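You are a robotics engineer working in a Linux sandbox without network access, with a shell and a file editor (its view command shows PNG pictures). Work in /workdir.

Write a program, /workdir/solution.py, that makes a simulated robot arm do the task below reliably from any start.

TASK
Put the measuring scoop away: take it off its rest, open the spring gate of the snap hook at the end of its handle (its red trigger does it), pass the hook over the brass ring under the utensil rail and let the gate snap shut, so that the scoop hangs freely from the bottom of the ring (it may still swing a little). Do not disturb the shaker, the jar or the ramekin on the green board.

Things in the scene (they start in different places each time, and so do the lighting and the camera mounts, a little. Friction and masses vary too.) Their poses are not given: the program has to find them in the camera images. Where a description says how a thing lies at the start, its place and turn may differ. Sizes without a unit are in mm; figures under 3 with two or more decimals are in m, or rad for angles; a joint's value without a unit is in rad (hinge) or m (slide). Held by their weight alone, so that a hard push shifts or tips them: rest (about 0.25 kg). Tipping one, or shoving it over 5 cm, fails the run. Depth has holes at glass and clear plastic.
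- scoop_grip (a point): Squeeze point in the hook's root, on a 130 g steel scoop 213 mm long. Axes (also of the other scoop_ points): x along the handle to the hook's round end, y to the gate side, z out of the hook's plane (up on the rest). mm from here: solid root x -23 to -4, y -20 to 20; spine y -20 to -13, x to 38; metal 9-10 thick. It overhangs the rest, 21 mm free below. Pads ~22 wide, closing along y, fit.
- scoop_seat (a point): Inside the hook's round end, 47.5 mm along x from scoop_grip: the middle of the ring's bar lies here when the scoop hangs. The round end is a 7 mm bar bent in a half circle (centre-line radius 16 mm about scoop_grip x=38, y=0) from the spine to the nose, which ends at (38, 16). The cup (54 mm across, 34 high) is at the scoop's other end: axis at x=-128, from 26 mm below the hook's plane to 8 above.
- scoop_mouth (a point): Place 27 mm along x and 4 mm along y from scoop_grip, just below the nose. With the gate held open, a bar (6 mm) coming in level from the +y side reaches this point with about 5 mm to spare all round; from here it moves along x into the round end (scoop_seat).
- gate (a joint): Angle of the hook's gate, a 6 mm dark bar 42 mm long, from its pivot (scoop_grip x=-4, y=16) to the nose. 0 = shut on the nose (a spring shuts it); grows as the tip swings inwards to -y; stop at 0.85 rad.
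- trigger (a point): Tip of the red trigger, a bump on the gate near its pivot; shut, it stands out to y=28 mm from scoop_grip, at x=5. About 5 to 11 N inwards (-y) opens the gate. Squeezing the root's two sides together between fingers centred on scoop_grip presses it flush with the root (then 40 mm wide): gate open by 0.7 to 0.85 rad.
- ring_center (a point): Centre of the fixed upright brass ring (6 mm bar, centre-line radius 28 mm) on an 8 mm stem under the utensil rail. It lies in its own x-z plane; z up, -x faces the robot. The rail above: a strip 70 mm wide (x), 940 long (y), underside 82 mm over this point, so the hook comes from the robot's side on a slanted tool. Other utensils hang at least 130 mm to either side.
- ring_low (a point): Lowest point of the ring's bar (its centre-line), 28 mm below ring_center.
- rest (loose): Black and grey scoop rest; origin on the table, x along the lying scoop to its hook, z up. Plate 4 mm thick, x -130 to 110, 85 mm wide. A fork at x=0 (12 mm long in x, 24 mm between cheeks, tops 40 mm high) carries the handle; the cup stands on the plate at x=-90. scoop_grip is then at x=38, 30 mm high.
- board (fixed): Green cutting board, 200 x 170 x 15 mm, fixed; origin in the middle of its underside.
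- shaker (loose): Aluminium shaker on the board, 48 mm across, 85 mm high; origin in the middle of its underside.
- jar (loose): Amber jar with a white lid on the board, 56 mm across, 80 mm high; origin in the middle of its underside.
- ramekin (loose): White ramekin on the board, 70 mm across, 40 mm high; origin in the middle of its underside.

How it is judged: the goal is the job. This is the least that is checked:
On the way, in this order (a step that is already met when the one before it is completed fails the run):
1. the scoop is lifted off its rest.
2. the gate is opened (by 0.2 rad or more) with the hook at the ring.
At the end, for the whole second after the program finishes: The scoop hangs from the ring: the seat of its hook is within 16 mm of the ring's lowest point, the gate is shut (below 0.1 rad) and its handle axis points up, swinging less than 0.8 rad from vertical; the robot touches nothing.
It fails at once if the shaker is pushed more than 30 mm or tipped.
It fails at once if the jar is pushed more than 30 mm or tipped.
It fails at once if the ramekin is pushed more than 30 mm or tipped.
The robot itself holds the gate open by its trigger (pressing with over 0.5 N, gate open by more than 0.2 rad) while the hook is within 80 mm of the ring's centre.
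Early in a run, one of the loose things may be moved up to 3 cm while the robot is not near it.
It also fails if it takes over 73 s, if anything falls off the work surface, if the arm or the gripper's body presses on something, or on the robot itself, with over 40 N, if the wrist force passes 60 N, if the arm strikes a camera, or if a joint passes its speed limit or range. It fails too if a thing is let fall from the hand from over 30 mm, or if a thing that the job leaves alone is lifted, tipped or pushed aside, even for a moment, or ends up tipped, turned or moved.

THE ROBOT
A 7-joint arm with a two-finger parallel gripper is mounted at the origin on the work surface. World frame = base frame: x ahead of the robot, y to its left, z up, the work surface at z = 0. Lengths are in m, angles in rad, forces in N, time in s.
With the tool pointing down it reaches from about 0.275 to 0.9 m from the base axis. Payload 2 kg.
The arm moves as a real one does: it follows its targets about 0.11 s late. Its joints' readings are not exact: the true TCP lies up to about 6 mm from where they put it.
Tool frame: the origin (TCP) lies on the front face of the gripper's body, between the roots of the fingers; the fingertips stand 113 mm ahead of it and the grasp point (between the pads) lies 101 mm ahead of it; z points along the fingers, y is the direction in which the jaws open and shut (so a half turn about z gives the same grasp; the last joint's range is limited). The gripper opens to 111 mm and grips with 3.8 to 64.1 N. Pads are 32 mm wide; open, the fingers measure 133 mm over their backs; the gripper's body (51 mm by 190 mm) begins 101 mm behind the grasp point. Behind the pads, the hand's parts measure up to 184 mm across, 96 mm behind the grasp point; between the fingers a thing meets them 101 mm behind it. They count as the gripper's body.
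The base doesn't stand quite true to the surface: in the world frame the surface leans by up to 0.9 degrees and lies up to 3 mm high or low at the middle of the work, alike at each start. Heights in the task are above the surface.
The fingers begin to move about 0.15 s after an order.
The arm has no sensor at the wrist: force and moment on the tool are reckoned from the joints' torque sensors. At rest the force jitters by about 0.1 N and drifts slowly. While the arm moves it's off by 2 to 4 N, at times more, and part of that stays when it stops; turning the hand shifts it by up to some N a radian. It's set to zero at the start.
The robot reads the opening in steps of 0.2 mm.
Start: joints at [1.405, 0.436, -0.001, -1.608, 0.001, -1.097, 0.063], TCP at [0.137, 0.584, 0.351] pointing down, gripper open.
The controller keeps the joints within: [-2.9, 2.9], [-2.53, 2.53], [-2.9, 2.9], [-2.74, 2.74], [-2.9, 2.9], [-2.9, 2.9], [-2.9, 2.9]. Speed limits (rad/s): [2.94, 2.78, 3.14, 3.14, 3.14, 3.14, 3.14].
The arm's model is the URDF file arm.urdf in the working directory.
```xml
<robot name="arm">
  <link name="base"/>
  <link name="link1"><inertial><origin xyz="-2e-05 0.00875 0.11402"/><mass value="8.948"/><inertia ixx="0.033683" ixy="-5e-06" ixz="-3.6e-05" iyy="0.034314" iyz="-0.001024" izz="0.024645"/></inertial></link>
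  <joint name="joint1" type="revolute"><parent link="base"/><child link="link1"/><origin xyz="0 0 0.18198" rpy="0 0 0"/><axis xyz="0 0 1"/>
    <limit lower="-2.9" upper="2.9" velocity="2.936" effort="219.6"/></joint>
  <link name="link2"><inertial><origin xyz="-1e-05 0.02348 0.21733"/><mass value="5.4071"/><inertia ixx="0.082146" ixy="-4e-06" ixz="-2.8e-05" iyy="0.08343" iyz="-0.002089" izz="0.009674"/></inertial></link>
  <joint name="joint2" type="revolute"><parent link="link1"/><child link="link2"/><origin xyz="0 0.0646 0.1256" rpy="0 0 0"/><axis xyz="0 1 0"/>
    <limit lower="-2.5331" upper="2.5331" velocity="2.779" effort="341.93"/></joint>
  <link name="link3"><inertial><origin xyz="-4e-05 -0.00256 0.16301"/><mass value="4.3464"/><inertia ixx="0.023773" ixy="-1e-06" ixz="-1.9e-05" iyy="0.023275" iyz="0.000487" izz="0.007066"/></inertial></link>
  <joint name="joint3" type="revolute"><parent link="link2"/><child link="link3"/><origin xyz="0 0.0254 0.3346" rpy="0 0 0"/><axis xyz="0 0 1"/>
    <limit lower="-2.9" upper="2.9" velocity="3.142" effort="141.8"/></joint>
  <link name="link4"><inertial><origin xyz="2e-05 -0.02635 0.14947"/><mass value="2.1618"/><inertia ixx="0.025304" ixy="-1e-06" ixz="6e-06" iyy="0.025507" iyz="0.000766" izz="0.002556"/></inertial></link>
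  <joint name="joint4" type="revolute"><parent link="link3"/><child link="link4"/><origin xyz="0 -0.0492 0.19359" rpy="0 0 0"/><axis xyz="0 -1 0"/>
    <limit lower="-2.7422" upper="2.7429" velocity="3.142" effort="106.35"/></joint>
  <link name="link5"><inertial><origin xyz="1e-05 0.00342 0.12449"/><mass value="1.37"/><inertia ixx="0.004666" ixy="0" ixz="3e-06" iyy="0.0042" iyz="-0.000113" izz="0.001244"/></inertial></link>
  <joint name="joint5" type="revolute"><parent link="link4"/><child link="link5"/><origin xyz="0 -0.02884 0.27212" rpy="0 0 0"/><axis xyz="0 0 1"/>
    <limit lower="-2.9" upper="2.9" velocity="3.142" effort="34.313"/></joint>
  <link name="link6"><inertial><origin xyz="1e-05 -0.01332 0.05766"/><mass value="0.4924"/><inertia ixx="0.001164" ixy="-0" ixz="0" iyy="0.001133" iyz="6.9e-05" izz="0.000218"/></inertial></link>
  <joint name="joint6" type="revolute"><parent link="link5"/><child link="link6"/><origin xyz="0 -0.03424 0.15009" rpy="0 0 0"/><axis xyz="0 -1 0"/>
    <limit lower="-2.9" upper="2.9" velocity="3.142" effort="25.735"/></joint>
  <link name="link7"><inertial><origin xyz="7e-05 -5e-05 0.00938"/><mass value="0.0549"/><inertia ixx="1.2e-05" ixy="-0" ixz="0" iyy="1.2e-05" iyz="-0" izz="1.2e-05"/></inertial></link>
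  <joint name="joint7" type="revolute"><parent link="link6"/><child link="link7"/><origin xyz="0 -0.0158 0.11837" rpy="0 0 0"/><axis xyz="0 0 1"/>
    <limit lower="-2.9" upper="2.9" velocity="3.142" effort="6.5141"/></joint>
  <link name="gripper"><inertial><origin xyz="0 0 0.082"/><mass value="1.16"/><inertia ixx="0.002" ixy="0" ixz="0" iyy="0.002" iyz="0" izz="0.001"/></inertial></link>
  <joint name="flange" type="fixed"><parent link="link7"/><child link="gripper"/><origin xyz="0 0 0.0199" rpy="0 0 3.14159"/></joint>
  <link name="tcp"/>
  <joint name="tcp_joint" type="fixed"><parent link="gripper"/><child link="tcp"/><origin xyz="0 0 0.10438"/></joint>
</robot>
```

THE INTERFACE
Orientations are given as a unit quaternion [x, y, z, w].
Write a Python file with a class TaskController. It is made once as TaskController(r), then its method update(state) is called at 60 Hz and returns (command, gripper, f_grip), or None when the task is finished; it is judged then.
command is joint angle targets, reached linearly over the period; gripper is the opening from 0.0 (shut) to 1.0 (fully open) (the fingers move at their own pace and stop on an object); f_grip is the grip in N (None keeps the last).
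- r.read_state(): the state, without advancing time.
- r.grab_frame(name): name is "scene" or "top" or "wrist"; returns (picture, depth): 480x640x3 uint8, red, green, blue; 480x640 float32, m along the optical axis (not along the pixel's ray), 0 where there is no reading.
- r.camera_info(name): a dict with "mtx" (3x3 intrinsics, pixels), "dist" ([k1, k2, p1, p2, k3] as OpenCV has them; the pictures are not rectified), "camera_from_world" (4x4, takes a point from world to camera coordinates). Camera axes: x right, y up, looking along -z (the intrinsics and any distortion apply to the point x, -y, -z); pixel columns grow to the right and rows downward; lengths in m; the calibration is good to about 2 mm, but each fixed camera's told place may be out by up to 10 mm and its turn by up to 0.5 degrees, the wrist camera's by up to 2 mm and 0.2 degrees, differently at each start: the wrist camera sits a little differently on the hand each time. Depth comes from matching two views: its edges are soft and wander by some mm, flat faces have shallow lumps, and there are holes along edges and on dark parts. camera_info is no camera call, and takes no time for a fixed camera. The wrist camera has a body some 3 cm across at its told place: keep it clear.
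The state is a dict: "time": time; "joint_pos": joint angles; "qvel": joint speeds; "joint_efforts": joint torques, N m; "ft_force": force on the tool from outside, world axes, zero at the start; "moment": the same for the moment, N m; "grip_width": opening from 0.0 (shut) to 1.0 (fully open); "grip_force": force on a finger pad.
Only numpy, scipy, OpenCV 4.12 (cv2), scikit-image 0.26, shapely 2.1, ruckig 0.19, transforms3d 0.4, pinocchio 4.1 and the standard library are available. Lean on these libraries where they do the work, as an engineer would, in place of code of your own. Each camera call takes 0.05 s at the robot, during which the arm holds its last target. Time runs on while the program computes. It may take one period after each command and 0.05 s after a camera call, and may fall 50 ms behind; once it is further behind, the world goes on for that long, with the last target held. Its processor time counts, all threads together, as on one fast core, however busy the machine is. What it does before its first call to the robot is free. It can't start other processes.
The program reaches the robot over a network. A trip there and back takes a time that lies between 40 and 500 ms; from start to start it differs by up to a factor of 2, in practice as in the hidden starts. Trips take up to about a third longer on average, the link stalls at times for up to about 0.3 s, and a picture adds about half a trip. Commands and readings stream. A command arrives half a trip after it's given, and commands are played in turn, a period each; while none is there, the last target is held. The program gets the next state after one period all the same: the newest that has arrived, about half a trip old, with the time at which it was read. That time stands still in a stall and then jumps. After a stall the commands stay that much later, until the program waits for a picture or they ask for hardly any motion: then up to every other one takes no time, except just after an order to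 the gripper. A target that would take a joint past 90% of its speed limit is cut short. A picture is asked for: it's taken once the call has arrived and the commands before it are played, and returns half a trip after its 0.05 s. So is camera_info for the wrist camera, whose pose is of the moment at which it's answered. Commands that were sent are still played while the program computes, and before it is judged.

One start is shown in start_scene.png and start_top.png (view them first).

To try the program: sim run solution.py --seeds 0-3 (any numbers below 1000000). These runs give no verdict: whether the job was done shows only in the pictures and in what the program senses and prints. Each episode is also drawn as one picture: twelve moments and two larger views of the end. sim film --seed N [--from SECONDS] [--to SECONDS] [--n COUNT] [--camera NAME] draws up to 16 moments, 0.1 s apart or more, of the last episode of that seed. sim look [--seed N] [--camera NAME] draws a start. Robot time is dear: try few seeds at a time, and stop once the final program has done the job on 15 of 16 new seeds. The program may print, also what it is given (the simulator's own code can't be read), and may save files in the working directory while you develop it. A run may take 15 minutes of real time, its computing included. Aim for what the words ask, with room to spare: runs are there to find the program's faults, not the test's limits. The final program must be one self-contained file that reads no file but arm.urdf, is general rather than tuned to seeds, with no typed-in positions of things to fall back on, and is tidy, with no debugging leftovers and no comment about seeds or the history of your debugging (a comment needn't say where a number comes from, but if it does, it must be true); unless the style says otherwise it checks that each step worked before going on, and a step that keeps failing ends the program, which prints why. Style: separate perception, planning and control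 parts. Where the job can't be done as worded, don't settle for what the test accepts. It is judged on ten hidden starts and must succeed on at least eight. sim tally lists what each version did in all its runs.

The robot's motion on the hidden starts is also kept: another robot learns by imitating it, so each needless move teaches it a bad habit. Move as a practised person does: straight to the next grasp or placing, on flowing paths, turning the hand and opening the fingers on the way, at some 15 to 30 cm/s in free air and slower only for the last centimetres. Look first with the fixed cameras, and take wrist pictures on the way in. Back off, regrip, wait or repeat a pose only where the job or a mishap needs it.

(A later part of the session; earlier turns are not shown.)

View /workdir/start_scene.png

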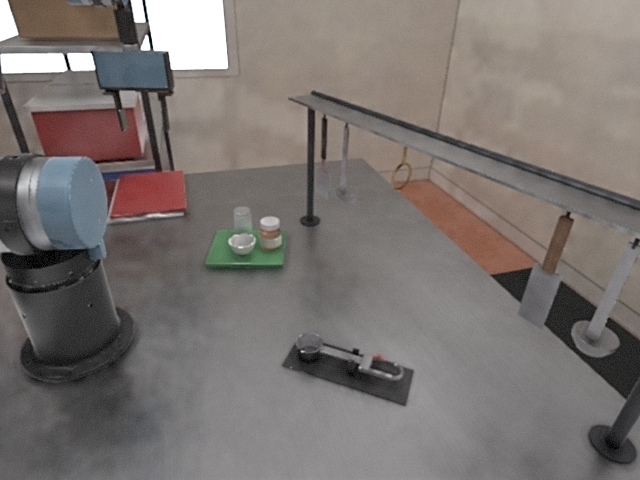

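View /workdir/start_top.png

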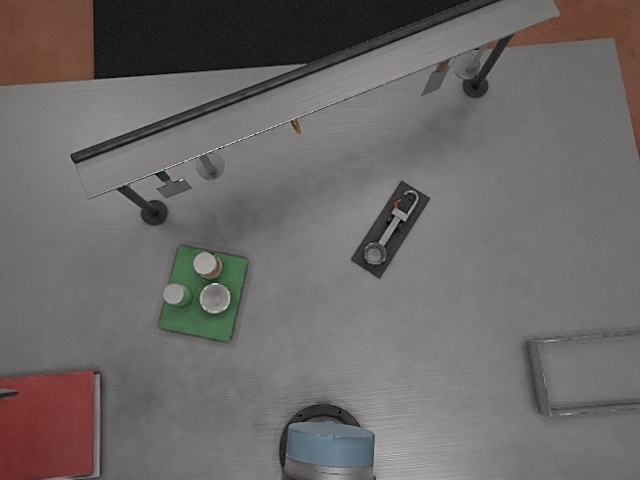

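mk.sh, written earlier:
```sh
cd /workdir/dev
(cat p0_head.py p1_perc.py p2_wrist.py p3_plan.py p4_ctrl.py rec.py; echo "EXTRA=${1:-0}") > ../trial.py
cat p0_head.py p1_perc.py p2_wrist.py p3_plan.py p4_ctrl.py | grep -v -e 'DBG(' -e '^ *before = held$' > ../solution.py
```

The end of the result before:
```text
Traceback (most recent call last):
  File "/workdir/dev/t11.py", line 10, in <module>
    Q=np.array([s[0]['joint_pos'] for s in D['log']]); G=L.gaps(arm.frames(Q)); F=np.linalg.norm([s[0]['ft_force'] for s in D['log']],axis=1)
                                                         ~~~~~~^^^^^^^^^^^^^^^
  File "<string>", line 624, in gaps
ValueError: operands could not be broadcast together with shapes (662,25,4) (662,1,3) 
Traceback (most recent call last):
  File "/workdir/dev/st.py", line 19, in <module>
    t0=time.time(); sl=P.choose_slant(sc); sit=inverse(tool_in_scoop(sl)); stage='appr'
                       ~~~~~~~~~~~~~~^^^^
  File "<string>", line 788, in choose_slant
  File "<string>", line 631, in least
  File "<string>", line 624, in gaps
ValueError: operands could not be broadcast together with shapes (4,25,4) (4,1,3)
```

```bash
cd /workdir/dev; cat p3_plan.py; cat t11.py; cat mk.sh
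```

```bash
cd /workdir/dev; cat p0_head.py p4_ctrl.py
```

```text

# ------------------------------------------------------------------------------ planning

FAST, NEAR, SLOW = 0.28, 0.12, 0.05


class Arm:
    """Kinematics of the arm, and spheres that cover it."""

    LIMITS = np.array([2.8, 2.4, 2.8, 2.62, 2.8, 2.8, 2.8])
    POSTURE_WEIGHTS = np.array([0.02, 0.02, 1.0, 0.02, 0.2, 0.02, 0.02])
    # Rows of (x, y, z, radius) in the frames of joints 4, 5 and 6.
    LINK_SPHERES = {
        4: [(0, -0.02, 0, 0.065), (0, 0.07, 0, 0.07), *((0, -0.027, z, 0.043) for z in (0.1, 0.16, 0.22, 0.28))],
        5: [(0, 0.005, 0.075, 0.033), (0, -0.03, 0.15, 0.043), (0, 0.005, 0.15, 0.04), (0, 0.04, 0.15, 0.043)],
        6: [(0, -0.016, 0.06, 0.028), (0, -0.016, 0.11, 0.028)],
    }

    def __init__(self):
        beside = os.path.join(os.path.dirname(os.path.abspath(__file__)), "arm.urdf")
        self.model = pin.buildModelFromUrdf(beside if os.path.exists(beside) else "arm.urdf")
        self.data = self.model.createData()
        self.tcp = self.model.getFrameId("tcp")

    def tool(self, q):
        pin.forwardKinematics(self.model, self.data, q)
        return pin.updateFramePlacement(self.model, self.data, self.tcp).homogeneous

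    def frames(self, qs):
        """For each row of joint angles: the poses of the sphere-bearing links and of the tool."""
        out = np.empty((len(qs), 4, 4, 4))
        for i, q in enumerate(qs):
            out[i, 3] = self.tool(q)
            for k, joint in enumerate(self.LINK_SPHERES):
                out[i, k] = self.data.oMi[joint].homogeneous
        return out

    def solve(self, target, seed):
        """Joint angles for a tool pose with the elbow up and the forearm little rolled, or None."""
        q, freedom = seed.copy(), 1 / self.POSTURE_WEIGHTS
        for _ in range(60):
            now = self.tool(q)
            error = np.r_[target[:3, 3] - now[:3, 3], pin.log3(target[:3, :3] @ now[:3, :3].T)]
            jacobian = pin.computeFrameJacobian(self.model, self.data, q, self.tcp, pin.LOCAL_WORLD_ALIGNED)
            relax = -0.5 * q * (0, 0, 1, 0, 1, 0, 0)
            weighted = freedom[:, None] * jacobian.T
            step = relax + weighted @ np.linalg.solve(jacobian @ weighted + 1e-7 * np.eye(6), error - jacobian @ relax)
            size = np.abs(step).max()
            q += step * min(1.0, 0.35 / max(size, 1e-9))
            if size < 3e-4:
                break
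        reached = np.abs(self.tool(q) - target).max() < 3e-4
        return q if reached and np.all(np.abs(q) < self.LIMITS + 0.08) else None

    def solve_each(self, targets, seed):
        """Joint angles for tool poses in a row, or None if one is out of reach."""
        qs = []
        for target in targets:
            seed = self.solve(target, seed)
            if seed is None:
                return None
            qs.append(seed)
        return np.array(qs)

    @staticmethod
    def facing(position):
        """A seed for `solve`: the arm bent over `position`."""
        return np.array([np.arctan2(position[1], position[0]), 0.4, 0.0, -2.0, 0.0, 0.0, 0.0])


class Clearance:
    """How far the arm, the hand and a held scoop are from the things around and from each other."""

    BASE = Box(np.array([0.0, 0.0, 0.15]), np.array([0.085, 0.085, 0.25]), 0.0)
    # Set low, as the surface's place is known better than the margins allow for.
    SURFACE = Box(np.array([0.5, 0.0, -0.508]), np.array([2.0, 2.0, 0.5]), 0.0)
    HAND = ([(0, y, z, 0.028) for y in (-0.068, -0.034, 0.0, 0.034, 0.068) for z in (-0.026, -0.078)]
            + [(x, y, z, 0.01) for x in (-0.019, 0.019) for y in (-0.088, 0.088) for z in (-0.007, -0.097)])
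    # The forearm as a rod along the axis of joint 5.
    FOREARM_SPAN, FOREARM_RADIUS = (-0.2, 0.1), 0.036
    SCOOP = [(CUP_X, 0, -0.009, 0.033), (-0.08, 0, 0, 0.012), (-0.045, 0, 0, 0.012), (BEND_X, 0, 0, 0.02)]

    def __init__(self, arm, camera, boxes, scoop_in_tool=None):
        self.arm = arm
        spread = 0.043 if scoop_in_tool is None else 0.025
        fingers = [(0, y, z, 0.018) for y in (-spread, spread) for z in (0.03, 0.065, 0.098)]
        on_tool = [(*camera, 0.024), *self.HAND, *fingers]
        if scoop_in_tool is not None:
            on_tool += [(*transform(scoop_in_tool, sphere[:3]), sphere[3]) for sphere in self.SCOOP]
        groups = [*arm.LINK_SPHERES.values(), on_tool]
        self.link = np.repeat(np.arange(4), [len(group) for group in groups])
        spheres = np.vstack(groups)
        self.offsets, self.radii = np.c_[spheres[:, :3], np.ones(len(spheres))], spheres[:, 3]
        self.on_tool = self.link == 3
        boxes = [*boxes, self.BASE, self.SURFACE]
        to_box = np.array([inverse(pose(box.centre, box.yaw))[:3] for box in boxes])
        self.to_boxes = to_box.transpose(1, 0, 2).reshape(-1, 4).T
        self.halves = np.array([box.half for box in boxes]).T

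    def gaps(self, frames):
        """For each sphere, its gap to the nearest box or, if it is on the tool, to the forearm."""
        centres = np.einsum("nsij,sj->nsi", frames[:, self.link], self.offsets)
        beyond = np.abs((centres @ self.to_boxes).reshape(*centres.shape[:2], 3, -1)) - self.halves
        outside = np.sqrt((np.maximum(beyond, 0) ** 2).sum(2))
        distances = (outside + np.minimum(beyond.max(2), 0)).min(2)
        forearm = frames[:, 1]
        local = (centres[:, self.on_tool] - forearm[:, None, :3, 3]) @ forearm[:, :3, :3]
        local[..., 2] -= np.clip(local[..., 2], *self.FOREARM_SPAN)
        to_forearm = np.linalg.norm(local, axis=2) - self.FOREARM_RADIUS
        distances[:, self.on_tool] = np.minimum(distances[:, self.on_tool], to_forearm)
        return distances - self.radii

    def least(self, qs):
        return self.gaps(self.arm.frames(qs)).min()


def spline_basis(count, samples):
    """Weights of `count` control points at even places along a clamped B-spline."""
    degree = min(3, count - 1)
    knots = np.r_[np.zeros(degree), np.linspace(0, 1, count - degree + 1), np.ones(degree)]
    return BSpline.design_matrix(np.linspace(0, 1, samples), knots, degree).toarray()


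def pad_points(tools):
    return tools[..., :3, 3] + PAD_CENTRE * tools[..., :3, 2]


def bridge(clearance, head, tail, free=4, margin=0.035):
    """Control points: `head`, then free ones laid for a short, smooth and clear path, then `tail`."""
    samples, arm = 26, clearance.arm
    basis = spline_basis(len(head) + free + len(tail), samples)
    free_basis = basis[:, len(head):len(head) + free]
    slope, bend = np.diff(np.eye(samples), axis=0), np.diff(np.eye(samples), 2, axis=0)
    evenness = np.vstack([slope, 2 * bend])

    def controls(x):
        return np.vstack([head, x.reshape(free, 7), tail])

    def features(qs, caution):
        """Per sample: the hand's place, jaw axis and joints, and how far bounds are overstepped."""
        frames = arm.frames(qs)
        excess = np.maximum(np.abs(qs) - arm.LIMITS, 0)
        if caution:
            excess = np.c_[excess, caution * np.maximum(margin - clearance.gaps(frames), 0)]
        return np.c_[pad_points(frames[:, 3]), 0.08 * frames[:, 3, :3, 1], 0.06 * qs], excess

    def residuals(x, caution):
        place, excess = features(basis @ controls(x), caution)
        return np.r_[(evenness @ place).ravel(), excess.ravel()]

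    def jacobian(x, caution):
        nudged = (basis @ controls(x))[:, None] + 1e-4 * np.vstack([np.zeros(7), np.eye(7)])
        rates = []
        for values in features(nudged.reshape(-1, 7), caution):
            values = values.reshape(samples, 8, -1)
            rate = np.einsum("njf,nc->nfcj", (values[:, 1:] - values[:, :1]) / 1e-4, free_basis)
            rates.append(rate.reshape(samples, -1))
        return np.vstack([(evenness @ rates[0]).reshape(-1, free * 7), rates[1].reshape(-1, free * 7)])

    # First the direct path; then it is bent away from things.
    x = np.linspace(head[-1], tail[0], free + 2)[1:-1].ravel()
    for caution in (0.0, 2.0):
        x = least_squares(residuals, x, jacobian, method="lm", ftol=2e-3, max_nfev=20, args=(caution,)).x
    return controls(x)


def trajectory(arm, controls, speeds):
    """Joint targets, one a period, along the B-spline of `controls` at about the hand's `speeds`."""
    basis = spline_basis(len(controls), 120)
    qs = basis @ controls
    tools = np.array([arm.tool(q) for q in qs])
    turns = Rotation.from_matrix(tools[:, :3, :3])
    needs = np.c_[np.linalg.norm(np.diff(pad_points(tools), axis=0), axis=1) / (basis @ speeds)[1:],
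                  (turns[1:] * turns[:-1].inv()).magnitude() / 1.3,
                  np.abs(np.diff(qs, axis=0)).max(1) / 1.6]
    clock = np.r_[0.0, np.cumsum((needs ** 6).sum(1) ** (1 / 6) + 1e-6)]
    ramp, profile = ruckig.InputParameter(1), ruckig.Trajectory(1)
    ramp.current_position, ramp.target_position = [0.0], [clock[-1]]
    ramp.max_velocity, ramp.max_acceleration, ramp.max_jerk = [1.0], [3.0], [18.0]
    ruckig.Ruckig(1).calculate(ramp, profile)
    times = np.linspace(0, profile.duration, int(profile.duration / PERIOD) + 2)[1:]
    return CubicSpline(clock, qs)([profile.at_time(t)[0][0] for t in times])


def tool_in_scoop(slant):
    """The grasp on the hook's root with the hand leaning back over the handle by `slant`.

    The pads are set back to keep their corners out of the hook's mouth, but still cover the trigger.
    """
    corner = PAD_HALF_WIDTH * np.cos(slant) + PAD_OVERHANG * np.sin(slant)
    edge_in_hook_plane = 1 / max(np.cos(slant) / PAD_HALF_WIDTH, np.sin(slant) / PAD_OVERHANG)
    setback = min(corner - 0.013, edge_in_hook_plane - 0.012)
    return pose((-setback, 0.0, 0.0), pitch=-slant) @ np.diag([1.0, -1.0, -1.0, 1.0]) @ pose((0.0, 0.0, -PAD_CENTRE))


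def backed(tool, distance):
    return tool @ pose((0.0, 0.0, -distance))


@dataclass
class Stance:
    """How the scoop is held at the ring: its handle's lean from upright, and the hand's heading."""
    lean: float
    yaw: float

    def threading(self, ring, scoop_in_tool):
        """Tool poses from beside the ring, sideways through the open gate and down to just over the bar."""
        # The rolling trigger leaves the scoop askew in the fingers, and turns it back when eased.
        skew = -np.arcsin(scoop_in_tool[1, 0])
        scoop = pose(yaw=self.yaw, pitch=self.lean - np.pi / 2) @ pose(yaw=skew)
        handle = np.arctan2(*(ring[:3, :3].T @ scoop[:3, 0])[::2])

        def with_bar_at(place, angle):
            """The scoop with the ring's bar, `angle` up its near side, at `place` in the hook."""
            bar = transform(ring, -RING_RADIUS * np.array([np.sin(angle), 0.0, np.cos(angle)]))
            return shifted(scoop, bar - transform(scoop, place))

        fingertip = (PAD_HALF_WIDTH, -ROOT_WIDTH / 2, PAD_CENTRE + PAD_OVERHANG)
        finger = transform(inverse(scoop_in_tool), fingertip)[0]
        mouth = np.clip((finger + BEND_X - HOOK_BAR) / 2, 0.025, 0.028)
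        way = [(mouth + 0.001, 0.062, -0.015), (mouth + 0.001, 0.046, -0.003), (mouth + 0.001, 0.030, 0.0),
               (mouth, 0.018, 0.0), (mouth, 0.007, 0.0), (0.032, 0.0, 0.0)]
        poses = [with_bar_at(place, handle) for place in way]
        touching = APEX[0] - (RING_BAR + HOOK_BAR) / np.cos(handle / 2)
        poses += [with_bar_at((touching - play, 0.0, 0.0), handle / 2) for play in (0.0075, 0.0015)]
        return np.array(poses) @ inverse(scoop_in_tool)


def under_ring(tool, ring, scoop_in_tool):
    """The tool pose, shifted so that the scoop would hang upright from the ring between its pads."""
    scoop = tool @ scoop_in_tool
    squeeze_point = transform(ring, (0.0, 0.0, -APEX_ON_RING - APEX[0]))
    # The trigger springs out and pushes the scoop towards the other finger.
    return shifted(tool, squeeze_point - transform(scoop, (0.0, -0.002, 0.0)))


def withdrawn(tool):
    """Pose with the fingers drawn back from the hanging scoop, the hand tipping down as it goes."""
    pads = pose((0.0, 0.0, PAD_CENTRE))
    return shifted(backed(tool, 0.04) @ pads @ pose(pitch=-0.2) @ inverse(pads), (0.0, 0.0, 0.01))


class Planner:
    """Chooses the hand's poses and returns joint trajectories between them."""

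    HOVER = 0.07
    MARGIN = 0.02

    def __init__(self, arm, camera, scene):
        self.arm, self.camera, self.boxes = arm, camera, scene.boxes
        self.hoop = Box.between(scene.ring, (-0.031, -0.004, -0.031), (0.031, 0.004, RING_UNDER_RAIL))
        self.empty = Clearance(arm, camera, [*scene.boxes, self.hoop])

    def joints(self, tools, seed, what):
        qs = self.arm.solve_each(tools, seed)
        if qs is None:
            raise StepFailed(f"{what} is out of the arm's reach")
        return qs

    def way_in(self, tool):
        return [backed(tool, self.HOVER + 0.03), backed(tool, self.HOVER)]

    def choose_slant(self, scoop):
        """The least slant of the hand that keeps it and its camera clear of the rail and the utensils."""
        options = []
        for slant in np.radians(np.arange(0, 67, 3)):
            tool = scoop @ tool_in_scoop(slant)
            qs = self.arm.solve_each([*self.way_in(tool), tool, shifted(tool, (0.0, 0.0, 0.02))],
                                     self.arm.facing(scoop[:3, 3]))
            if qs is not None:
                gap = self.empty.least(qs)
                if gap >= self.MARGIN:
                    return slant
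                options.append((gap, slant))
        if not options or max(options)[0] < 0:
            raise StepFailed("there is no room for the hand at the scoop")
        return max(options)[1]

    def approach(self, q, scoop, slant):
        """To where the wrist camera looks at the scoop, a little short of the grasp."""
        tool = scoop @ tool_in_scoop(slant)
        tail = self.joints(self.way_in(tool), self.arm.facing(scoop[:3, 3]), "the scoop")
        controls = bridge(self.empty, q[None], tail)
        self.require_room(self.empty, controls, "to the scoop")
        return trajectory(self.arm, controls, np.full(len(controls), FAST))

    def descent(self, q, scoop, slant):
        tool = scoop @ tool_in_scoop(slant)
        qs = self.joints([backed(tool, 0.04), backed(tool, 0.02), tool], q, "the scoop")
        return trajectory(self.arm, np.vstack([q, qs]), np.array([0.2, 0.15, NEAR, SLOW]))

    def choose_stance(self, q, ring, scoop_in_tool):
        """The most upright, square and nearby way to hold the scoop at the ring that the arm has room for."""
        loaded = Clearance(self.arm, self.camera, self.boxes, scoop_in_tool)
        unloaded = Clearance(self.arm, self.camera, self.boxes)
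        options = sorted(((lean / 10) ** 2 + (turn / 20) ** 2, lean, turn)
                         for lean in range(0, 56, 5) for turn in range(-32, 33, 8))
        best_cost, best = np.inf, None
        for cost, lean, turn in options:
            if cost >= best_cost:
                break
            stance = Stance(np.radians(lean), heading(ring) + np.radians(turn))
            beside, *_, seated = stance.threading(ring, scoop_in_tool)
            upright = under_ring(seated, ring, scoop_in_tool)
            qs = self.arm.solve_each([beside, seated, upright, withdrawn(upright)], self.arm.facing(ring[:3, 3]))
            if qs is None or np.any(np.abs(qs) > self.arm.LIMITS):
                continue
            gap = min(loaded.least(qs[:2]), unloaded.least(qs[2:]))
            cost += (max(self.MARGIN - gap, 0) / 0.004) ** 2 + (qs[0, 0] - q[0]) ** 2
            if gap > 0 and cost < best_cost:
                best_cost, best = cost, stance
        if best is None:
            raise StepFailed("there is no room for the hand at the ring")
        return best

    def carry(self, q, scoop, ring, stance, scoop_in_tool):
        """Up out of the rest's fork, and on to the place beside the ring."""
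        rest = Box.between(scoop, (FORK_X - 0.01, -0.02, -0.1), (FORK_X + 0.01, 0.02, 0.0))
        loaded = Clearance(self.arm, self.camera, [*self.boxes, rest, self.hoop], scoop_in_tool)
        tool = self.arm.tool(q)
        head = self.joints([shifted(tool, (0.0, 0.0, rise)) for rise in (0.014, 0.03)], q, "the lift")
        beside = stance.threading(ring, scoop_in_tool)[0]
        tail = self.joints([beside], self.arm.facing(ring[:3, 3]), "the ring")
        controls = bridge(loaded, np.vstack([q, head]), tail)
        but_for_rest = Clearance(self.arm, self.camera, [*self.boxes, self.hoop], scoop_in_tool)
        self.require_room(but_for_rest, controls, "to the ring")
        return trajectory(self.arm, controls, np.r_[NEAR, NEAR, np.full(len(controls) - 3, FAST), 0.2])

    def thread(self, q, ring, stance, scoop_in_tool):
        tools = stance.threading(ring, scoop_in_tool)[1:]
        controls = np.vstack([q, self.joints(tools, q, "the ring")])
        return trajectory(self.arm, controls, np.r_[NEAR, NEAR, 0.08, np.full(len(controls) - 3, SLOW)])

    def settle(self, q, ring, scoop_in_tool):
        tool = under_ring(self.arm.tool(q), ring, scoop_in_tool)
        return trajectory(self.arm, np.vstack([q, self.joints([tool], q, "the ring")]), np.full(2, 0.08))

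    def withdraw(self, q):
        controls = np.vstack([q, self.joints([withdrawn(self.arm.tool(q))], q, "the way back")])
        return trajectory(self.arm, controls, np.full(2, 0.15))

    @staticmethod
    def back_along(path):
        """The way back over the part of a trajectory that was run, starting gently."""
        progress = (len(path) - 1) * (1 + np.cos(np.linspace(0, np.pi, len(path) + 12))) / 2
        return np.array([np.interp(progress, np.arange(len(path)), joint) for joint in path.T]).T

    @staticmethod
    def require_room(clearance, controls, where):
        if clearance.least((spline_basis(len(controls), 40) @ controls)[4:]) < 0:
            raise StepFailed(f"there is no clear path {where}")

import pickle,glob,time,sys
exec(''.join(open(f).read() for f in('p0_head.py','p1_perc.py','p2_wrist.py','p3_plan.py','draw.py')))
os.chdir('/workdir'); __file__='/workdir/x.py'
np.set_printoptions(precision=3,suppress=True,linewidth=190)
arm=Arm(); DBG=lambda *a:0
for f in sorted(glob.glob('data/run*')):
    D=pickle.load(open(f,'rb'))
    if not D['log']: continue
    L=Clearance(arm,D['mount'][:3,3],[]); L.halves=L.halves*0-9
    Q=np.array([s[0]['joint_pos'] for s in D['log']]); G=L.gaps(arm.frames(Q)); F=np.linalg.norm([s[0]['ft_force'] for s in D['log']],axis=1)
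    k=G.min(1).argmin(); print(f,G.min().round(3),G[k].argmin(),Q[k],F.max().round(),G.min(1)[F>12])
cd /workdir/dev
(cat p0_head.py p1_perc.py p2_wrist.py p3_plan.py p4_ctrl.py rec.py; echo "EXTRA=${1:-0}") > ../trial.py
cat p0_head.py p1_perc.py p2_wrist.py p3_plan.py p4_ctrl.py | grep -v -e 'DBG(' -e '^ *before = held$' > ../solution.py
```

```text
"""Hang the measuring scoop by its snap hook on the brass ring under the utensil rail.

Perception finds the things in the top camera's picture and refines them with the wrist
camera; planning chooses the hand's slant at the scoop and at the ring and lays smooth paths
clear of the rail and the board; control runs the steps and checks each of them.

Lengths are in m, angles in rad. Poses are 4x4 matrices; `a_in_b` is the pose of a in frame b.
"""
import os
from dataclasses import dataclass

import cv2
import numpy as np
import pinocchio as pin
import ruckig
from scipy import ndimage
from scipy.interpolate import BSpline, CubicSpline
from scipy.optimize import least_squares
from scipy.spatial import cKDTree
from scipy.spatial.transform import Rotation

cv2.setNumThreads(1)

PERIOD = 1 / 60

# The scoop, in the frame of its squeeze point: x to the hook, y to the gate, z out of its plane.
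GRIP_HEIGHT = 0.030
ROOT_WIDTH = 0.040
BEND_X, BEND_RADIUS, HOOK_BAR = 0.038, 0.016, 0.0035
APEX = np.array([BEND_X + BEND_RADIUS, 0.0, 0.0])
SEAT = np.array([0.0475, 0.0, 0.0])
CUP_X, CUP_RADIUS = -0.128, 0.027
FORK_X = -0.038

# The ring, in the frame of its centre: x away from the robot, y along the rail, z up.
RING_RADIUS, RING_BAR = 0.028, 0.003
APEX_ON_RING = RING_RADIUS - RING_BAR - HOOK_BAR
RING_UNDER_RAIL = 0.085
RAIL_HALF_WIDTH = 0.035

# The gripper, in the tool frame.
FULL_OPENING = 0.111
PAD_CENTRE, PAD_HALF_WIDTH, PAD_OVERHANG = 0.101, 0.016, 0.012


class StepFailed(Exception):
    """A step of the job did not work; the message says why."""


def pose(position=(0.0, 0.0, 0.0), yaw=0.0, pitch=0.0):
    """Pose at `position`, turned by `yaw` about z and then by `pitch` about its own y."""
    matrix = np.eye(4)
    matrix[:3, :3] = pin.rpy.rpyToMatrix(0.0, float(pitch), float(yaw))
    matrix[:3, 3] = position
    return matrix


def shifted(matrix, offset):
    """The pose moved by `offset`, given in the frame that the pose is expressed in."""
    return pose(offset) @ matrix


def transform(matrix, points):
    return np.asarray(points) @ matrix[:3, :3].T + matrix[:3, 3]


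def heading(matrix):
    return np.arctan2(matrix[1, 0], matrix[0, 0])


inverse = np.linalg.inv


# ------------------------------------------------------------------------------- control


class TaskController:
    """Runs the job. Each step is a generator that yields one joint target a period."""

    OPENING = 0.08
    PINCH = 0.0435
    GRIP_FORCE = 55.0
    BUMP_FORCE = 15.0
    TRIES = 3

    def __init__(self, r):
        self.robot = r
        self.arm = Arm()
        self.top_info = r.camera_info("top")
        top_frame = r.grab_frame("top")
        wrist_info = r.camera_info("wrist")
        self.state = r.read_state()
        self.target = np.array(self.state["joint_pos"])
        self.opening = FULL_OPENING
        self.wrist_lens = Lens(wrist_info)
        self.wrist_mount = inverse(wrist_info["camera_from_world"] @ self.arm.tool(self.target))
        self.steps = self.job(top_frame)

    def update(self, state):
        self.state = state
        try:
            self.target = next(self.steps)
        except StopIteration:
            return None
        except StepFailed as failure:
            print(f"Stopped: {failure}.")
            return None
        return self.target, self.opening / FULL_OPENING, self.GRIP_FORCE

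    def job(self, top_frame):
        self.scene = self.look_from_above(top_frame)
        self.planner = Planner(self.arm, self.wrist_mount[:3, 3], self.scene)
        scoop, held = yield from self.pick_up()
        stance = self.planner.choose_stance(self.target, self.scene.ring, held)
        DBG('stance',np.degrees(stance.lean),np.degrees(stance.yaw-heading(self.scene.ring)))
        yield from self.planner.carry(self.target, scoop, self.scene.ring, stance, held)
        ring, held = yield from self.hook_on(stance, held)
        yield from self.let_go(ring, held)
        yield from self.observe(lambda view, tool: check_hanging(view, ring))
        print("The scoop hangs from the ring.")

    def look_from_above(self, frame):
        lens, camera = Lens(self.top_info), inverse(self.top_info["camera_from_world"])
        for _ in range(self.TRIES - 1):
            try:
                return survey(View(frame, lens, camera))
            except StepFailed:
                frame = self.robot.grab_frame("top")
        return survey(View(frame, lens, camera))

    def pick_up(self):
        """Squeezes the hook's root, which opens the gate. Returns the scoop's pose in the world and in the tool."""
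        scoop = self.scene.scoop
        self.opening = self.OPENING
        yield from self.planner.approach(self.target, scoop, self.planner.choose_slant(scoop))
        for _ in range(self.TRIES):
            scoop = yield from self.observe(lambda view, tool: locate_lying_scoop(view, scoop))
            slant = self.planner.choose_slant(scoop)
            DBG('slant',np.degrees(slant),*desc(self.scene.scoop,scoop))
            path = self.planner.descent(self.target, scoop, slant)
            done = yield from self.follow_gently(path)
            if done == len(path):
                self.opening = 0.0
                yield from self.wait_until(self.holding, 1.2)
                if self.holding():
                    return scoop, inverse(tool_in_scoop(slant))
                self.opening = self.OPENING
                yield from self.wait_until(lambda: self.width() > 0.07, 1.2)
            yield from self.planner.back_along(path[:done])
        raise StepFailed("the fingers do not close on the hook's root")

    def hook_on(self, stance, held):
        """Passes the open hook over the ring's bar. Returns the ring's pose, and the scoop's in the tool."""
        ring = self.scene.ring

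        def locate(view, tool):
            scoop = locate_held_scoop(view, tool @ held)
            return locate_ring(view, ring, scoop), inverse(tool) @ scoop

        for _ in range(self.TRIES):
            if not self.holding():
                raise StepFailed("the scoop has slipped from the fingers")
            before = held
            ring, held = yield from self.observe(locate)
            DBG('inhand',*desc(before,held),'ring',*desc(self.scene.ring,ring))
            path = self.planner.thread(self.target, ring, stance, held)
            done = yield from self.follow_gently(path)
            if done == len(path):
                bar = yield from self.observe(lambda view, tool: bar_in_hook(view, ring, tool @ held))
                DBG('bar',*(bar*1000))
                if np.linalg.norm(bar - SEAT) < 0.007:
                    return ring, held
            yield from self.planner.back_along(path[:done])
        raise StepFailed("the hook does not go over the ring")

    def let_go(self, ring, held):
        """Eases the squeeze so that the gate shuts, then opens the fingers and draws them back.

        Half way the gate's spring still pinches the scoop lightly. The hand then moves under the
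        ring, and the scoop turns upright in that pinch, which takes most of the swing out of it.
        """
        yield from self.ease(ROOT_WIDTH, self.PINCH)
        yield from self.planner.settle(self.target, ring, held)
        yield from self.ease(self.PINCH, 0.05)
        self.opening = self.OPENING + 0.01
        yield from self.wait_until(lambda: self.width() > 0.05, 1.2)
        if self.width() <= 0.05:
            raise StepFailed("the fingers do not open")
        yield from self.planner.withdraw(self.target)

    def observe(self, interpret):
        """Applies interpret(view, tool pose) to a wrist picture, and to fresh ones if it fails."""
        for tries_left in reversed(range(self.TRIES)):
            yield from [self.target] * 6
            frame = self.robot.grab_frame("wrist")
            tool = self.arm.tool(self.robot.read_state()["joint_pos"])
            try:
                return interpret(View(frame, self.wrist_lens, tool @ self.wrist_mount), tool)
            except StepFailed:
                if not tries_left:
                    raise

    def follow_gently(self, path):
        """Follows the path until the hand bumps into something. Returns how many targets were sent."""
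        force = np.array(self.robot.read_state()["ft_force"])
        for done, target in enumerate(path):
            if done and np.linalg.norm(self.state["ft_force"] - force) > self.BUMP_FORCE:
                return done
            yield target
        return len(path)

    def ease(self, start, end):
        for self.opening in np.linspace(start, end, 12):
            yield self.target

    def wait_until(self, condition, seconds):
        for _ in range(round(seconds / PERIOD)):
            if condition():
                return
            yield self.target

    def width(self):
        return self.state["grip_width"] * FULL_OPENING

    def holding(self):
        return abs(self.width() - ROOT_WIDTH) < 0.0025 and self.state["grip_force"] > 0.7 * self.GRIP_FORCE
```

```bash
cd /workdir/dev; sed -i 's/local = (centres\[:, self.on_tool\] - /local = (centres[:, self.on_tool, :3] - /' p3_plan.py; export OMP_NUM_THREADS=1; python3 t11.py; cat st.py
```

```text
data/run_1799220953242094685.pkl 0.1 28 [ 0.398  0.865  0.017 -2.41   0.67   1.689  0.115] 9.0 []
data/run_1799220954626488678.pkl 0.006 28 [ 0.156  1.265  0.11  -2.572  0.906  2.457  0.473] 4.0 []
data/run_1799221308863757042.pkl 0.099 28 [ 0.351  0.866  0.006 -2.451  0.202  1.745  0.03 ] 7.0 []
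data/run_1799221309701396150.pkl 0.027 12 [-0.463  1.215 -0.102 -2.441 -1.172  2.208 -0.444] 5.0 []
data/run_1799221309781795160.pkl 0.022 12 [-0.068  1.223  0.036 -2.567  0.143  2.481  0.054] 6.0 []
data/run_1799221310484870187.pkl 0.015 28 [ 0.19   1.327  0.146 -2.423  0.48   2.575  0.157] 5.0 []
data/run_1799221508164914803.pkl 0.123 28 [-0.456  0.565 -0.051 -2.151 -1.585  1.125  0.472] 6.0 []
data/run_1799221508180801557.pkl 0.037 28 [ 0.602  1.279  0.083 -2.36   1.329  2.217  0.499] 7.0 []
data/run_1799221508648735684.pkl 0.016 28 [ 0.137  1.268  0.151 -2.409  0.605  2.546  0.189] 5.0 []
data/run_1799221596760863261.pkl 0.003 28 [-0.141  1.207  0.202 -2.598  0.077  2.346  0.902] 42.0 [0.003 0.003 0.003 0.003 0.003 0.003 0.003 0.003 0.003 0.003 0.003 0.003 0.003 0.003 0.003 0.003 0.003 0.003 0.003]
import pickle,glob,time,sys,collections
exec(''.join(open(f).read() for f in('p0_head.py','p1_perc.py','p2_wrist.py','p3_plan.py','draw.py')))
os.chdir('/workdir'); __file__='/workdir/x.py'
np.set_printoptions(precision=2,suppress=True,linewidth=190)
arm=Arm(); q0=np.array([1.405, 0.436, -0.001, -1.608, 0.001, -1.097, 0.063]); cam=np.array([.079,.0187,-.0837])
S=[]
for f in sorted(glob.glob('data/start*')):
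    t=pickle.load(open(f,'rb'))['top']; v=View(t[:2],Lens(t[2]),inverse(t[2]['camera_from_world'])); s=survey(v)
    tb=Table(v.cloud); n=len(find_standing_things(v.cloud,tb.height(v.cloud),tb,s.scoop)); 
    S.append((s,s.boxes[:-n],[b for b in s.boxes[-n:] if abs(transform(inverse(s.ring),b.centre)[0]-.015)>.02 or b.half[0]>.028 or b.half[1]>.028]))
rng=np.random.default_rng(int(sys.argv[1])); cnt=collections.Counter(); R=[]
for it in range(int(sys.argv[2])):
    i,j=rng.integers(len(S),size=2); seed=rng.integers(1e9); g=np.random.default_rng(seed)
    M=shifted(pose(S[i][0].ring[:3,3],g.uniform(-.15,.15))@pose(-S[i][0].ring[:3,3]),(*g.uniform(-.02,.02,2),0))
    rb=[Box(transform(M,b.centre),b.half,b.yaw+heading(M)) for b in S[i][1]]; ring=M@S[i][0].ring
    sc=pose(S[j][0].scoop[:3,3]+(*g.uniform(-.03,.01,2),0),g.uniform(-.65,.65))
    s=Scene(sc,ring,rb+S[j][2]); P=Planner(arm,cam,s); rel=transform(inverse(ring),sc[:3,3]); stage='slant'
    try:
        t0=time.time(); sl=P.choose_slant(sc); sit=inverse(tool_in_scoop(sl)); stage='appr'
        a=P.approach(q0,sc,sl); b=P.descent(a[-1],sc,sl); stage='stance'; st=P.choose_stance(b[-1],ring,sit); stage='carry'
        c=P.carry(b[-1],sc,ring,st,sit); stage='thread'
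        r2=ring@pose(g.uniform(-.012,.012,3)*(1,1,.4),g.uniform(-.1,.1)); sit=sit@pose((-.003,0,0),.07)
        e=P.thread(c[-1],r2,st,sit); h=P.settle(e[-1],r2,sit); w=P.withdraw(h[-1])
        L=Clearance(arm,cam,s.boxes,sit); LH=Clearance(arm,cam,s.boxes+[P.hoop],sit)
        ln=lambda tr:(lambda p:np.linalg.norm(np.diff(p,axis=0),axis=1).sum()/np.linalg.norm(p[0]-p[-1]))(pad_points(np.array([arm.tool(q) for q in tr])))
        al=np.vstack([a,b,c,e,h,w])
        row=[np.degrees(sl),np.degrees(st.lean),P.empty.least(a)*1e3,P.empty.least(b)*1e3,LH.least(c[40:])*1e3,L.least(np.vstack([e,h]))*1e3,ln(a),ln(c),len(c)/60,abs(np.diff(al,axis=0)).max()*60,abs(np.diff(al,2,axis=0)).max()*3600,abs(al[:,3]).max(),time.time()-t0]
        R.append(row); cnt['ok']+=1
        if min(row[2:6])<10 or row[10]>25 or row[7]>1.8: print('  weak',i,j,np.array(row))
    except StepFailed as e: cnt[stage]+=1; print(stage,i,j,e,'rel',rel[:2],'yaw',round(np.degrees(heading(sc)-heading(ring))),'ring',ring[:2,3],round(np.degrees(heading(ring))))
print(cnt); print('slant lean gap_a gap_d gap_c gap_t len_a len_c T_c qd qdd q4 cpu'); print(np.percentile(R,[0,5,50,80,95,100],axis=0))
```

```bash
cd /workdir/dev; sed -i 's/(-0.2, 0.1), 0.036/(-0.2, 0.1), 0.04/' p3_plan.py; export OMP_NUM_THREADS=1; nproc; for s in 1 2; do python3 st.py $s 100 > /tmp/st$s.txt 2>&1 & done; wait; for s in 1 2; do grep -v -e ridge -e "^slant [0-9]" /tmp/st$s.txt; done
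```

```text
1
carry 12 12 there is no clear path to the ring rel [-0.02 -0.33] yaw -22 ring [ 0.62 -0.03] -15
  weak 13 7 [48.   35.   35.72 23.27 20.38  8.59  1.    1.08  2.35  1.55  9.09  2.63  0.21]
  weak 10 12 [39.   25.   41.22  8.68 16.46 37.19  1.    1.17  2.45  1.57 12.45  2.62  0.21]
  weak 13 12 [54.   35.   21.65  6.66 20.   18.1   1.01  1.23  3.05  1.59  9.5   2.64  0.23]
Counter({'ok': 88, 'slant': 11, 'carry': 1})
slant lean gap_a gap_d gap_c gap_t len_a len_c T_c qd qdd q4 cpu
[[ 0.    0.   21.59  6.66 11.18  8.59  1.    1.03  2.17  1.38  3.6   2.39  0.08]
 [ 0.    0.   26.86 20.34 15.99 16.36  1.    1.07  2.37  1.5   4.33  2.42  0.09]
 [ 3.    0.   38.02 23.71 24.01 60.71  1.01  1.13  2.72  1.57  5.81  2.6   0.11]
 [18.    5.   60.55 24.36 25.72 65.72  1.01  1.16  2.83  1.58  7.74  2.62  0.14]
 [54.   35.   93.95 24.89 27.76 67.4   1.02  1.21  3.    1.59 11.2   2.63  0.22]
 [66.   45.   94.89 25.13 28.29 68.19  1.02  1.32  3.12  1.59 17.51  2.64  0.26]]
  weak 7 2 [ 0.   25.   32.77 24.89 23.6   2.56  1.01  1.13  2.37  1.53  6.05  2.6   0.14]
carry 14 10 there is no clear path to the ring rel [-0.02  0.46] yaw -7 ring [ 0.62 -0.1 ] 8
  weak 1 9 [66.   40.   14.19 11.69 15.37 15.37  1.    1.17  2.57  1.56 25.81  2.63  0.25]
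Counter({'ok': 91, 'slant': 8, 'carry': 1})
slant lean gap_a gap_d gap_c gap_t len_a len_c T_c qd qdd q4 cpu
[[ 0.    0.   14.19 11.69 14.18  2.56  1.    1.06  2.08  1.47  3.75  2.36  0.08]
 [ 0.    0.   25.83 21.18 17.48 15.19  1.    1.08  2.38  1.52  4.19  2.4   0.09]
 [ 0.    0.   41.41 23.7  24.01 59.85  1.01  1.13  2.72  1.56  5.44  2.61  0.11]
 [21.    5.   73.81 24.3  25.72 64.4   1.02  1.16  2.83  1.58  6.85  2.62  0.16]
 [64.5  37.5  93.95 24.76 27.3  68.61  1.02  1.21  3.02  1.59 13.44  2.63  0.21]
 [66.   50.   94.62 25.13 28.47 69.89  1.02  1.28  3.17  1.59 25.81  2.65  0.27]]
```

```bash
cd /workdir/dev; export OMP_NUM_THREADS=1; sed 's/except StepFailed as e: cnt/except StepFailed as e:\n        if stage=="carry": pickle.dump((s.scoop,s.ring,[(x.centre,x.half,x.yaw) for x in s.boxes],sl,b[-1],st.lean,st.yaw),open("\/tmp\/carry%s.pkl"%sys.argv[1],"wb"))\n        cnt/' st.py > st2.py; for s in 1 2; do python3 st2.py $s 100 | grep carry; done
cat > t12.py <<'E'
import pickle,glob,time,sys
exec(''.join(open(f).read() for f in('p0_head.py','p1_perc.py','p2_wrist.py','p3_plan.py','draw.py')))
os.chdir('/workdir'); __file__='/workdir/x.py'
np.set_printoptions(precision=3,suppress=True,linewidth=190)
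arm=Arm();cam=np.array([.079,.0187,-.0837])
for k in '12':
    sc,ring,bx,sl,q,lean,yaw=pickle.load(open('/tmp/carry%s.pkl'%k,'rb'))
    s=Scene(sc,ring,[Box(*b) for b in bx]); P=Planner(arm,cam,s); sit=inverse(tool_in_scoop(sl))
    def rr(cl,co,w):
        qs=spline_basis(len(co),40)@co; G=cl.gaps(arm.frames(qs)); print(np.degrees([sl,lean]),G.min(1),G.argmin(1)); print(transform(inverse(ring),pad_points(np.array([arm.tool(x) for x in qs[::4]])))); print(qs[::4])
    P.require_room=rr
    P.carry(q,sc,ring,Stance(lean,yaw),sit)
E
python3 t12.py
```

```text
carry 12 12 there is no clear path to the ring rel [-0.02 -0.33] yaw -22 ring [ 0.62 -0.03] -15
Counter({'ok': 88, 'slant': 11, 'carry': 1})
carry 14 10 there is no clear path to the ring rel [-0.02  0.46] yaw -7 ring [ 0.62 -0.1 ] 8
Counter({'ok': 91, 'slant': 8, 'carry': 1})
[42. 25.] [-0.015 -0.015 -0.014 -0.011 -0.006  0.003  0.016  0.033  0.031  0.031  0.031  0.026  0.023  0.029  0.038  0.047  0.053  0.052  0.05   0.047  0.044  0.041  0.038  0.036  0.035  0.035  0.037
  0.039  0.041  0.043  0.046  0.049  0.051  0.054  0.053  0.048  0.045  0.037  0.029  0.021] [40 40 40 40 40 40 40 31 32 32 40 40 40 40 40 40 36 36 36 36 36 36 36 36 36 36 36 36 36 36 36 36 36 36 40 40 33 33 33 33]
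[[-0.026 -0.327 -0.263]
 [-0.026 -0.319 -0.244]
 [-0.032 -0.267 -0.224]
 [-0.068 -0.184 -0.2  ]
 [-0.096 -0.145 -0.183]
 [-0.08  -0.127 -0.173]
 [-0.055 -0.114 -0.146]
 [-0.041 -0.1   -0.122]
 [-0.032 -0.086 -0.101]
 [-0.032 -0.074 -0.072]]
[[-0.431  0.718 -0.03  -2.331  0.192  0.638  0.002]
 [-0.413  0.667 -0.042 -2.333  0.183  0.582 -0.011]
 [-0.303  0.597 -0.105 -2.35   0.051  0.474 -0.018]
 [-0.065  0.502 -0.251 -2.392 -0.255  0.318 -0.011]
 [ 0.13   0.491 -0.44  -2.444 -0.562  0.373  0.029]
 [ 0.152  0.638 -0.608 -2.493 -0.694  0.802  0.11 ]
 [ 0.119  0.836 -0.675 -2.547 -0.619  1.313  0.18 ]
 [ 0.136  0.986 -0.589 -2.602 -0.359  1.662  0.203]
 [ 0.151  1.101 -0.388 -2.624 -0.012  1.945  0.212]
 [ 0.119  1.188 -0.122 -2.585  0.321  2.245  0.222]]
[39. 15.] [-0.018 -0.018 -0.017 -0.014 -0.008  0.002  0.009  0.02   0.034  0.032  0.037  0.049  0.047  0.051  0.061  0.073  0.083  0.093  0.098  0.102  0.1    0.093  0.088  0.084  0.082  0.08   0.075
  0.065  0.057  0.05   0.044  0.04   0.037  0.035  0.034  0.033  0.032  0.031  0.026  0.015] [40 40 40 40 40 40 33 33 32 40 40 40 40 40 40 40 40 40 33 33 37 37 37 37 37 37 40 40 40 40 40 40 40 40 40 40 40 40 33 33]
[[-0.025  0.458 -0.264]
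 [-0.026  0.448 -0.245]
 [-0.045  0.385 -0.221]
 [-0.101  0.287 -0.181]
 [-0.135  0.22  -0.147]
 [-0.119  0.16  -0.141]
 [-0.106  0.106 -0.128]
 [-0.1    0.056 -0.115]
 [-0.092  0.005 -0.103]
 [-0.079 -0.03  -0.081]]
[[ 1.359  1.005 -0.642 -1.999  0.373  0.139  0.679]
 [ 1.356  0.962 -0.658 -2.016  0.311  0.112  0.724]
 [ 1.222  0.804 -0.598 -2.1    0.314  0.084  0.653]
 [ 0.91   0.491 -0.429 -2.286  0.4    0.082  0.442]
 [ 0.622  0.292 -0.216 -2.474  0.562  0.274  0.256]
 [ 0.517  0.406 -0.033 -2.575  0.762  0.746  0.23 ]
 [ 0.467  0.636  0.091 -2.612  0.895  1.237  0.283]
 [ 0.347  0.802  0.148 -2.621  0.894  1.555  0.318]
 [ 0.176  0.951  0.176 -2.611  0.804  1.847  0.311]
 [ 0.005  1.128  0.181 -2.545  0.657  2.217  0.243]]
```

```bash
cd /workdir/dev; export OMP_NUM_THREADS=1; python3 - <<'E'
s=open('p3_plan.py').read()
s=s.replace('''        if clearance.least((spline_basis(len(controls), 40) @ controls)[4:]) < 0:
''','''        """Every sphere must stay clear; one that starts inside a box may only move out of it."""
        gaps = clearance.gaps(clearance.arm.frames(spline_basis(len(controls), 40) @ controls))
        if np.any(gaps < np.minimum(gaps[0] - 0.001, 0)):
''')
open('p3_plan.py','w').write(s)
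E
for s in 1 2 3; do python3 st.py $s 100 | grep -v -e ridge -e weak -e "^slant [0-9]"; done; sh mk.sh 0; awk 'length>120' ../solution.py; cd ..; sim run trial.py --seeds 210
```

```text
Counter({'ok': 89, 'slant': 11})
slant lean gap_a gap_d gap_c gap_t len_a len_c T_c qd qdd q4 cpu
[[ 0.    0.   21.59  6.66 11.18  8.59  1.    1.03  2.17  1.38  3.6   2.39  0.09]
 [ 0.    0.   26.94 20.34 16.02 16.45  1.    1.07  2.37  1.5   4.34  2.42  0.1 ]
 [ 3.    0.   38.13 23.67 24.01 60.69  1.01  1.13  2.72  1.57  5.82  2.6   0.12]
 [20.4   5.   59.81 24.35 25.72 65.71  1.01  1.16  2.84  1.58  7.83  2.62  0.15]
 [54.   35.   93.95 24.89 27.76 67.39  1.02  1.21  3.03  1.59 11.73  2.63  0.22]
 [66.   45.   94.89 25.13 28.29 68.19  1.02  1.32  3.12  1.59 20.29  2.64  0.28]]
Counter({'ok': 92, 'slant': 8})
slant lean gap_a gap_d gap_c gap_t len_a len_c T_c qd qdd q4 cpu
[[ 0.    0.   14.19  0.51 14.18  2.56  1.    1.06  2.08  1.47  3.75  2.36  0.09]
 [ 0.    0.   25.86 21.02 16.45 15.21  1.    1.08  2.38  1.52  4.19  2.4   0.09]
 [ 0.    0.   41.56 23.69 24.01 59.25  1.01  1.13  2.73  1.56  5.45  2.61  0.11]
 [21.    5.   72.86 24.29 25.72 64.4   1.02  1.16  2.83  1.58  7.02  2.62  0.16]
 [64.35 37.25 93.95 24.74 27.3  68.61  1.02  1.21  3.06  1.59 13.39  2.63  0.2 ]
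 [66.   50.   94.62 25.13 28.47 69.89  1.02  1.28  3.32  1.59 25.81  2.65  0.26]]
Counter({'ok': 96, 'slant': 4})
slant lean gap_a gap_d gap_c gap_t len_a len_c T_c qd qdd q4 cpu
[[ 0.    0.   23.79  2.25 10.74  7.76  1.    1.06  2.23  1.41  3.87  2.38  0.08]
 [ 0.    0.   28.65 17.76 16.21 13.17  1.    1.08  2.48  1.51  4.31  2.43  0.09]
 [ 0.    0.   47.01 23.68 24.01 60.23  1.01  1.13  2.7   1.57  5.75  2.59  0.11]
 [27.    5.   89.19 24.62 25.72 64.96  1.01  1.17  2.83  1.58  7.28  2.62  0.14]
 [55.5  35.   94.18 24.89 27.61 67.6   1.02  1.23  3.05  1.59 11.86  2.63  0.22]
 [66.   50.   94.62 25.13 28.47 69.79  1.02  1.4   3.18  1.59 17.41  2.64  0.24]]
seed 210: ran (16.92 s, 0.81 s of it while the program computed)
  peaks (forces smoothed over 0.04 s; joint_speed as a share of its limit): {'wrist_N': 4.36, 'joint_speed': 0.5}
  printed:
      dbg ridge 0.153 0.018 0.061 0.048 0.071 0.069 z 0.154 0.129 0.139 0.122
      dbg lying 0.871 0.655
      dbg slant 66.0 5.0 15.7 1.0 0.3 -0.2 0.0
      dbg stance 40.0 -16.0
      dbg held 0.838 0.0
      dbg ring 0.97
      dbg inhand -4.7 -1.6 -2.3 0.0 0.8 2.2 ring -10.3 7.6 -4.2 -0.7 0.0 -1.4
      dbg seat 0.779 0.816
      dbg bar 45.419 1.814 0.011
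      dbg hang 0.74 0.0 0.002 0.192
    The scoop hangs from the ring.
      end at 15.0333
    /workdir/data/run_1799221791929900075.pkl
seed 210 drawn, picture: /workdir/pics/film_30_210.png
1 run
```

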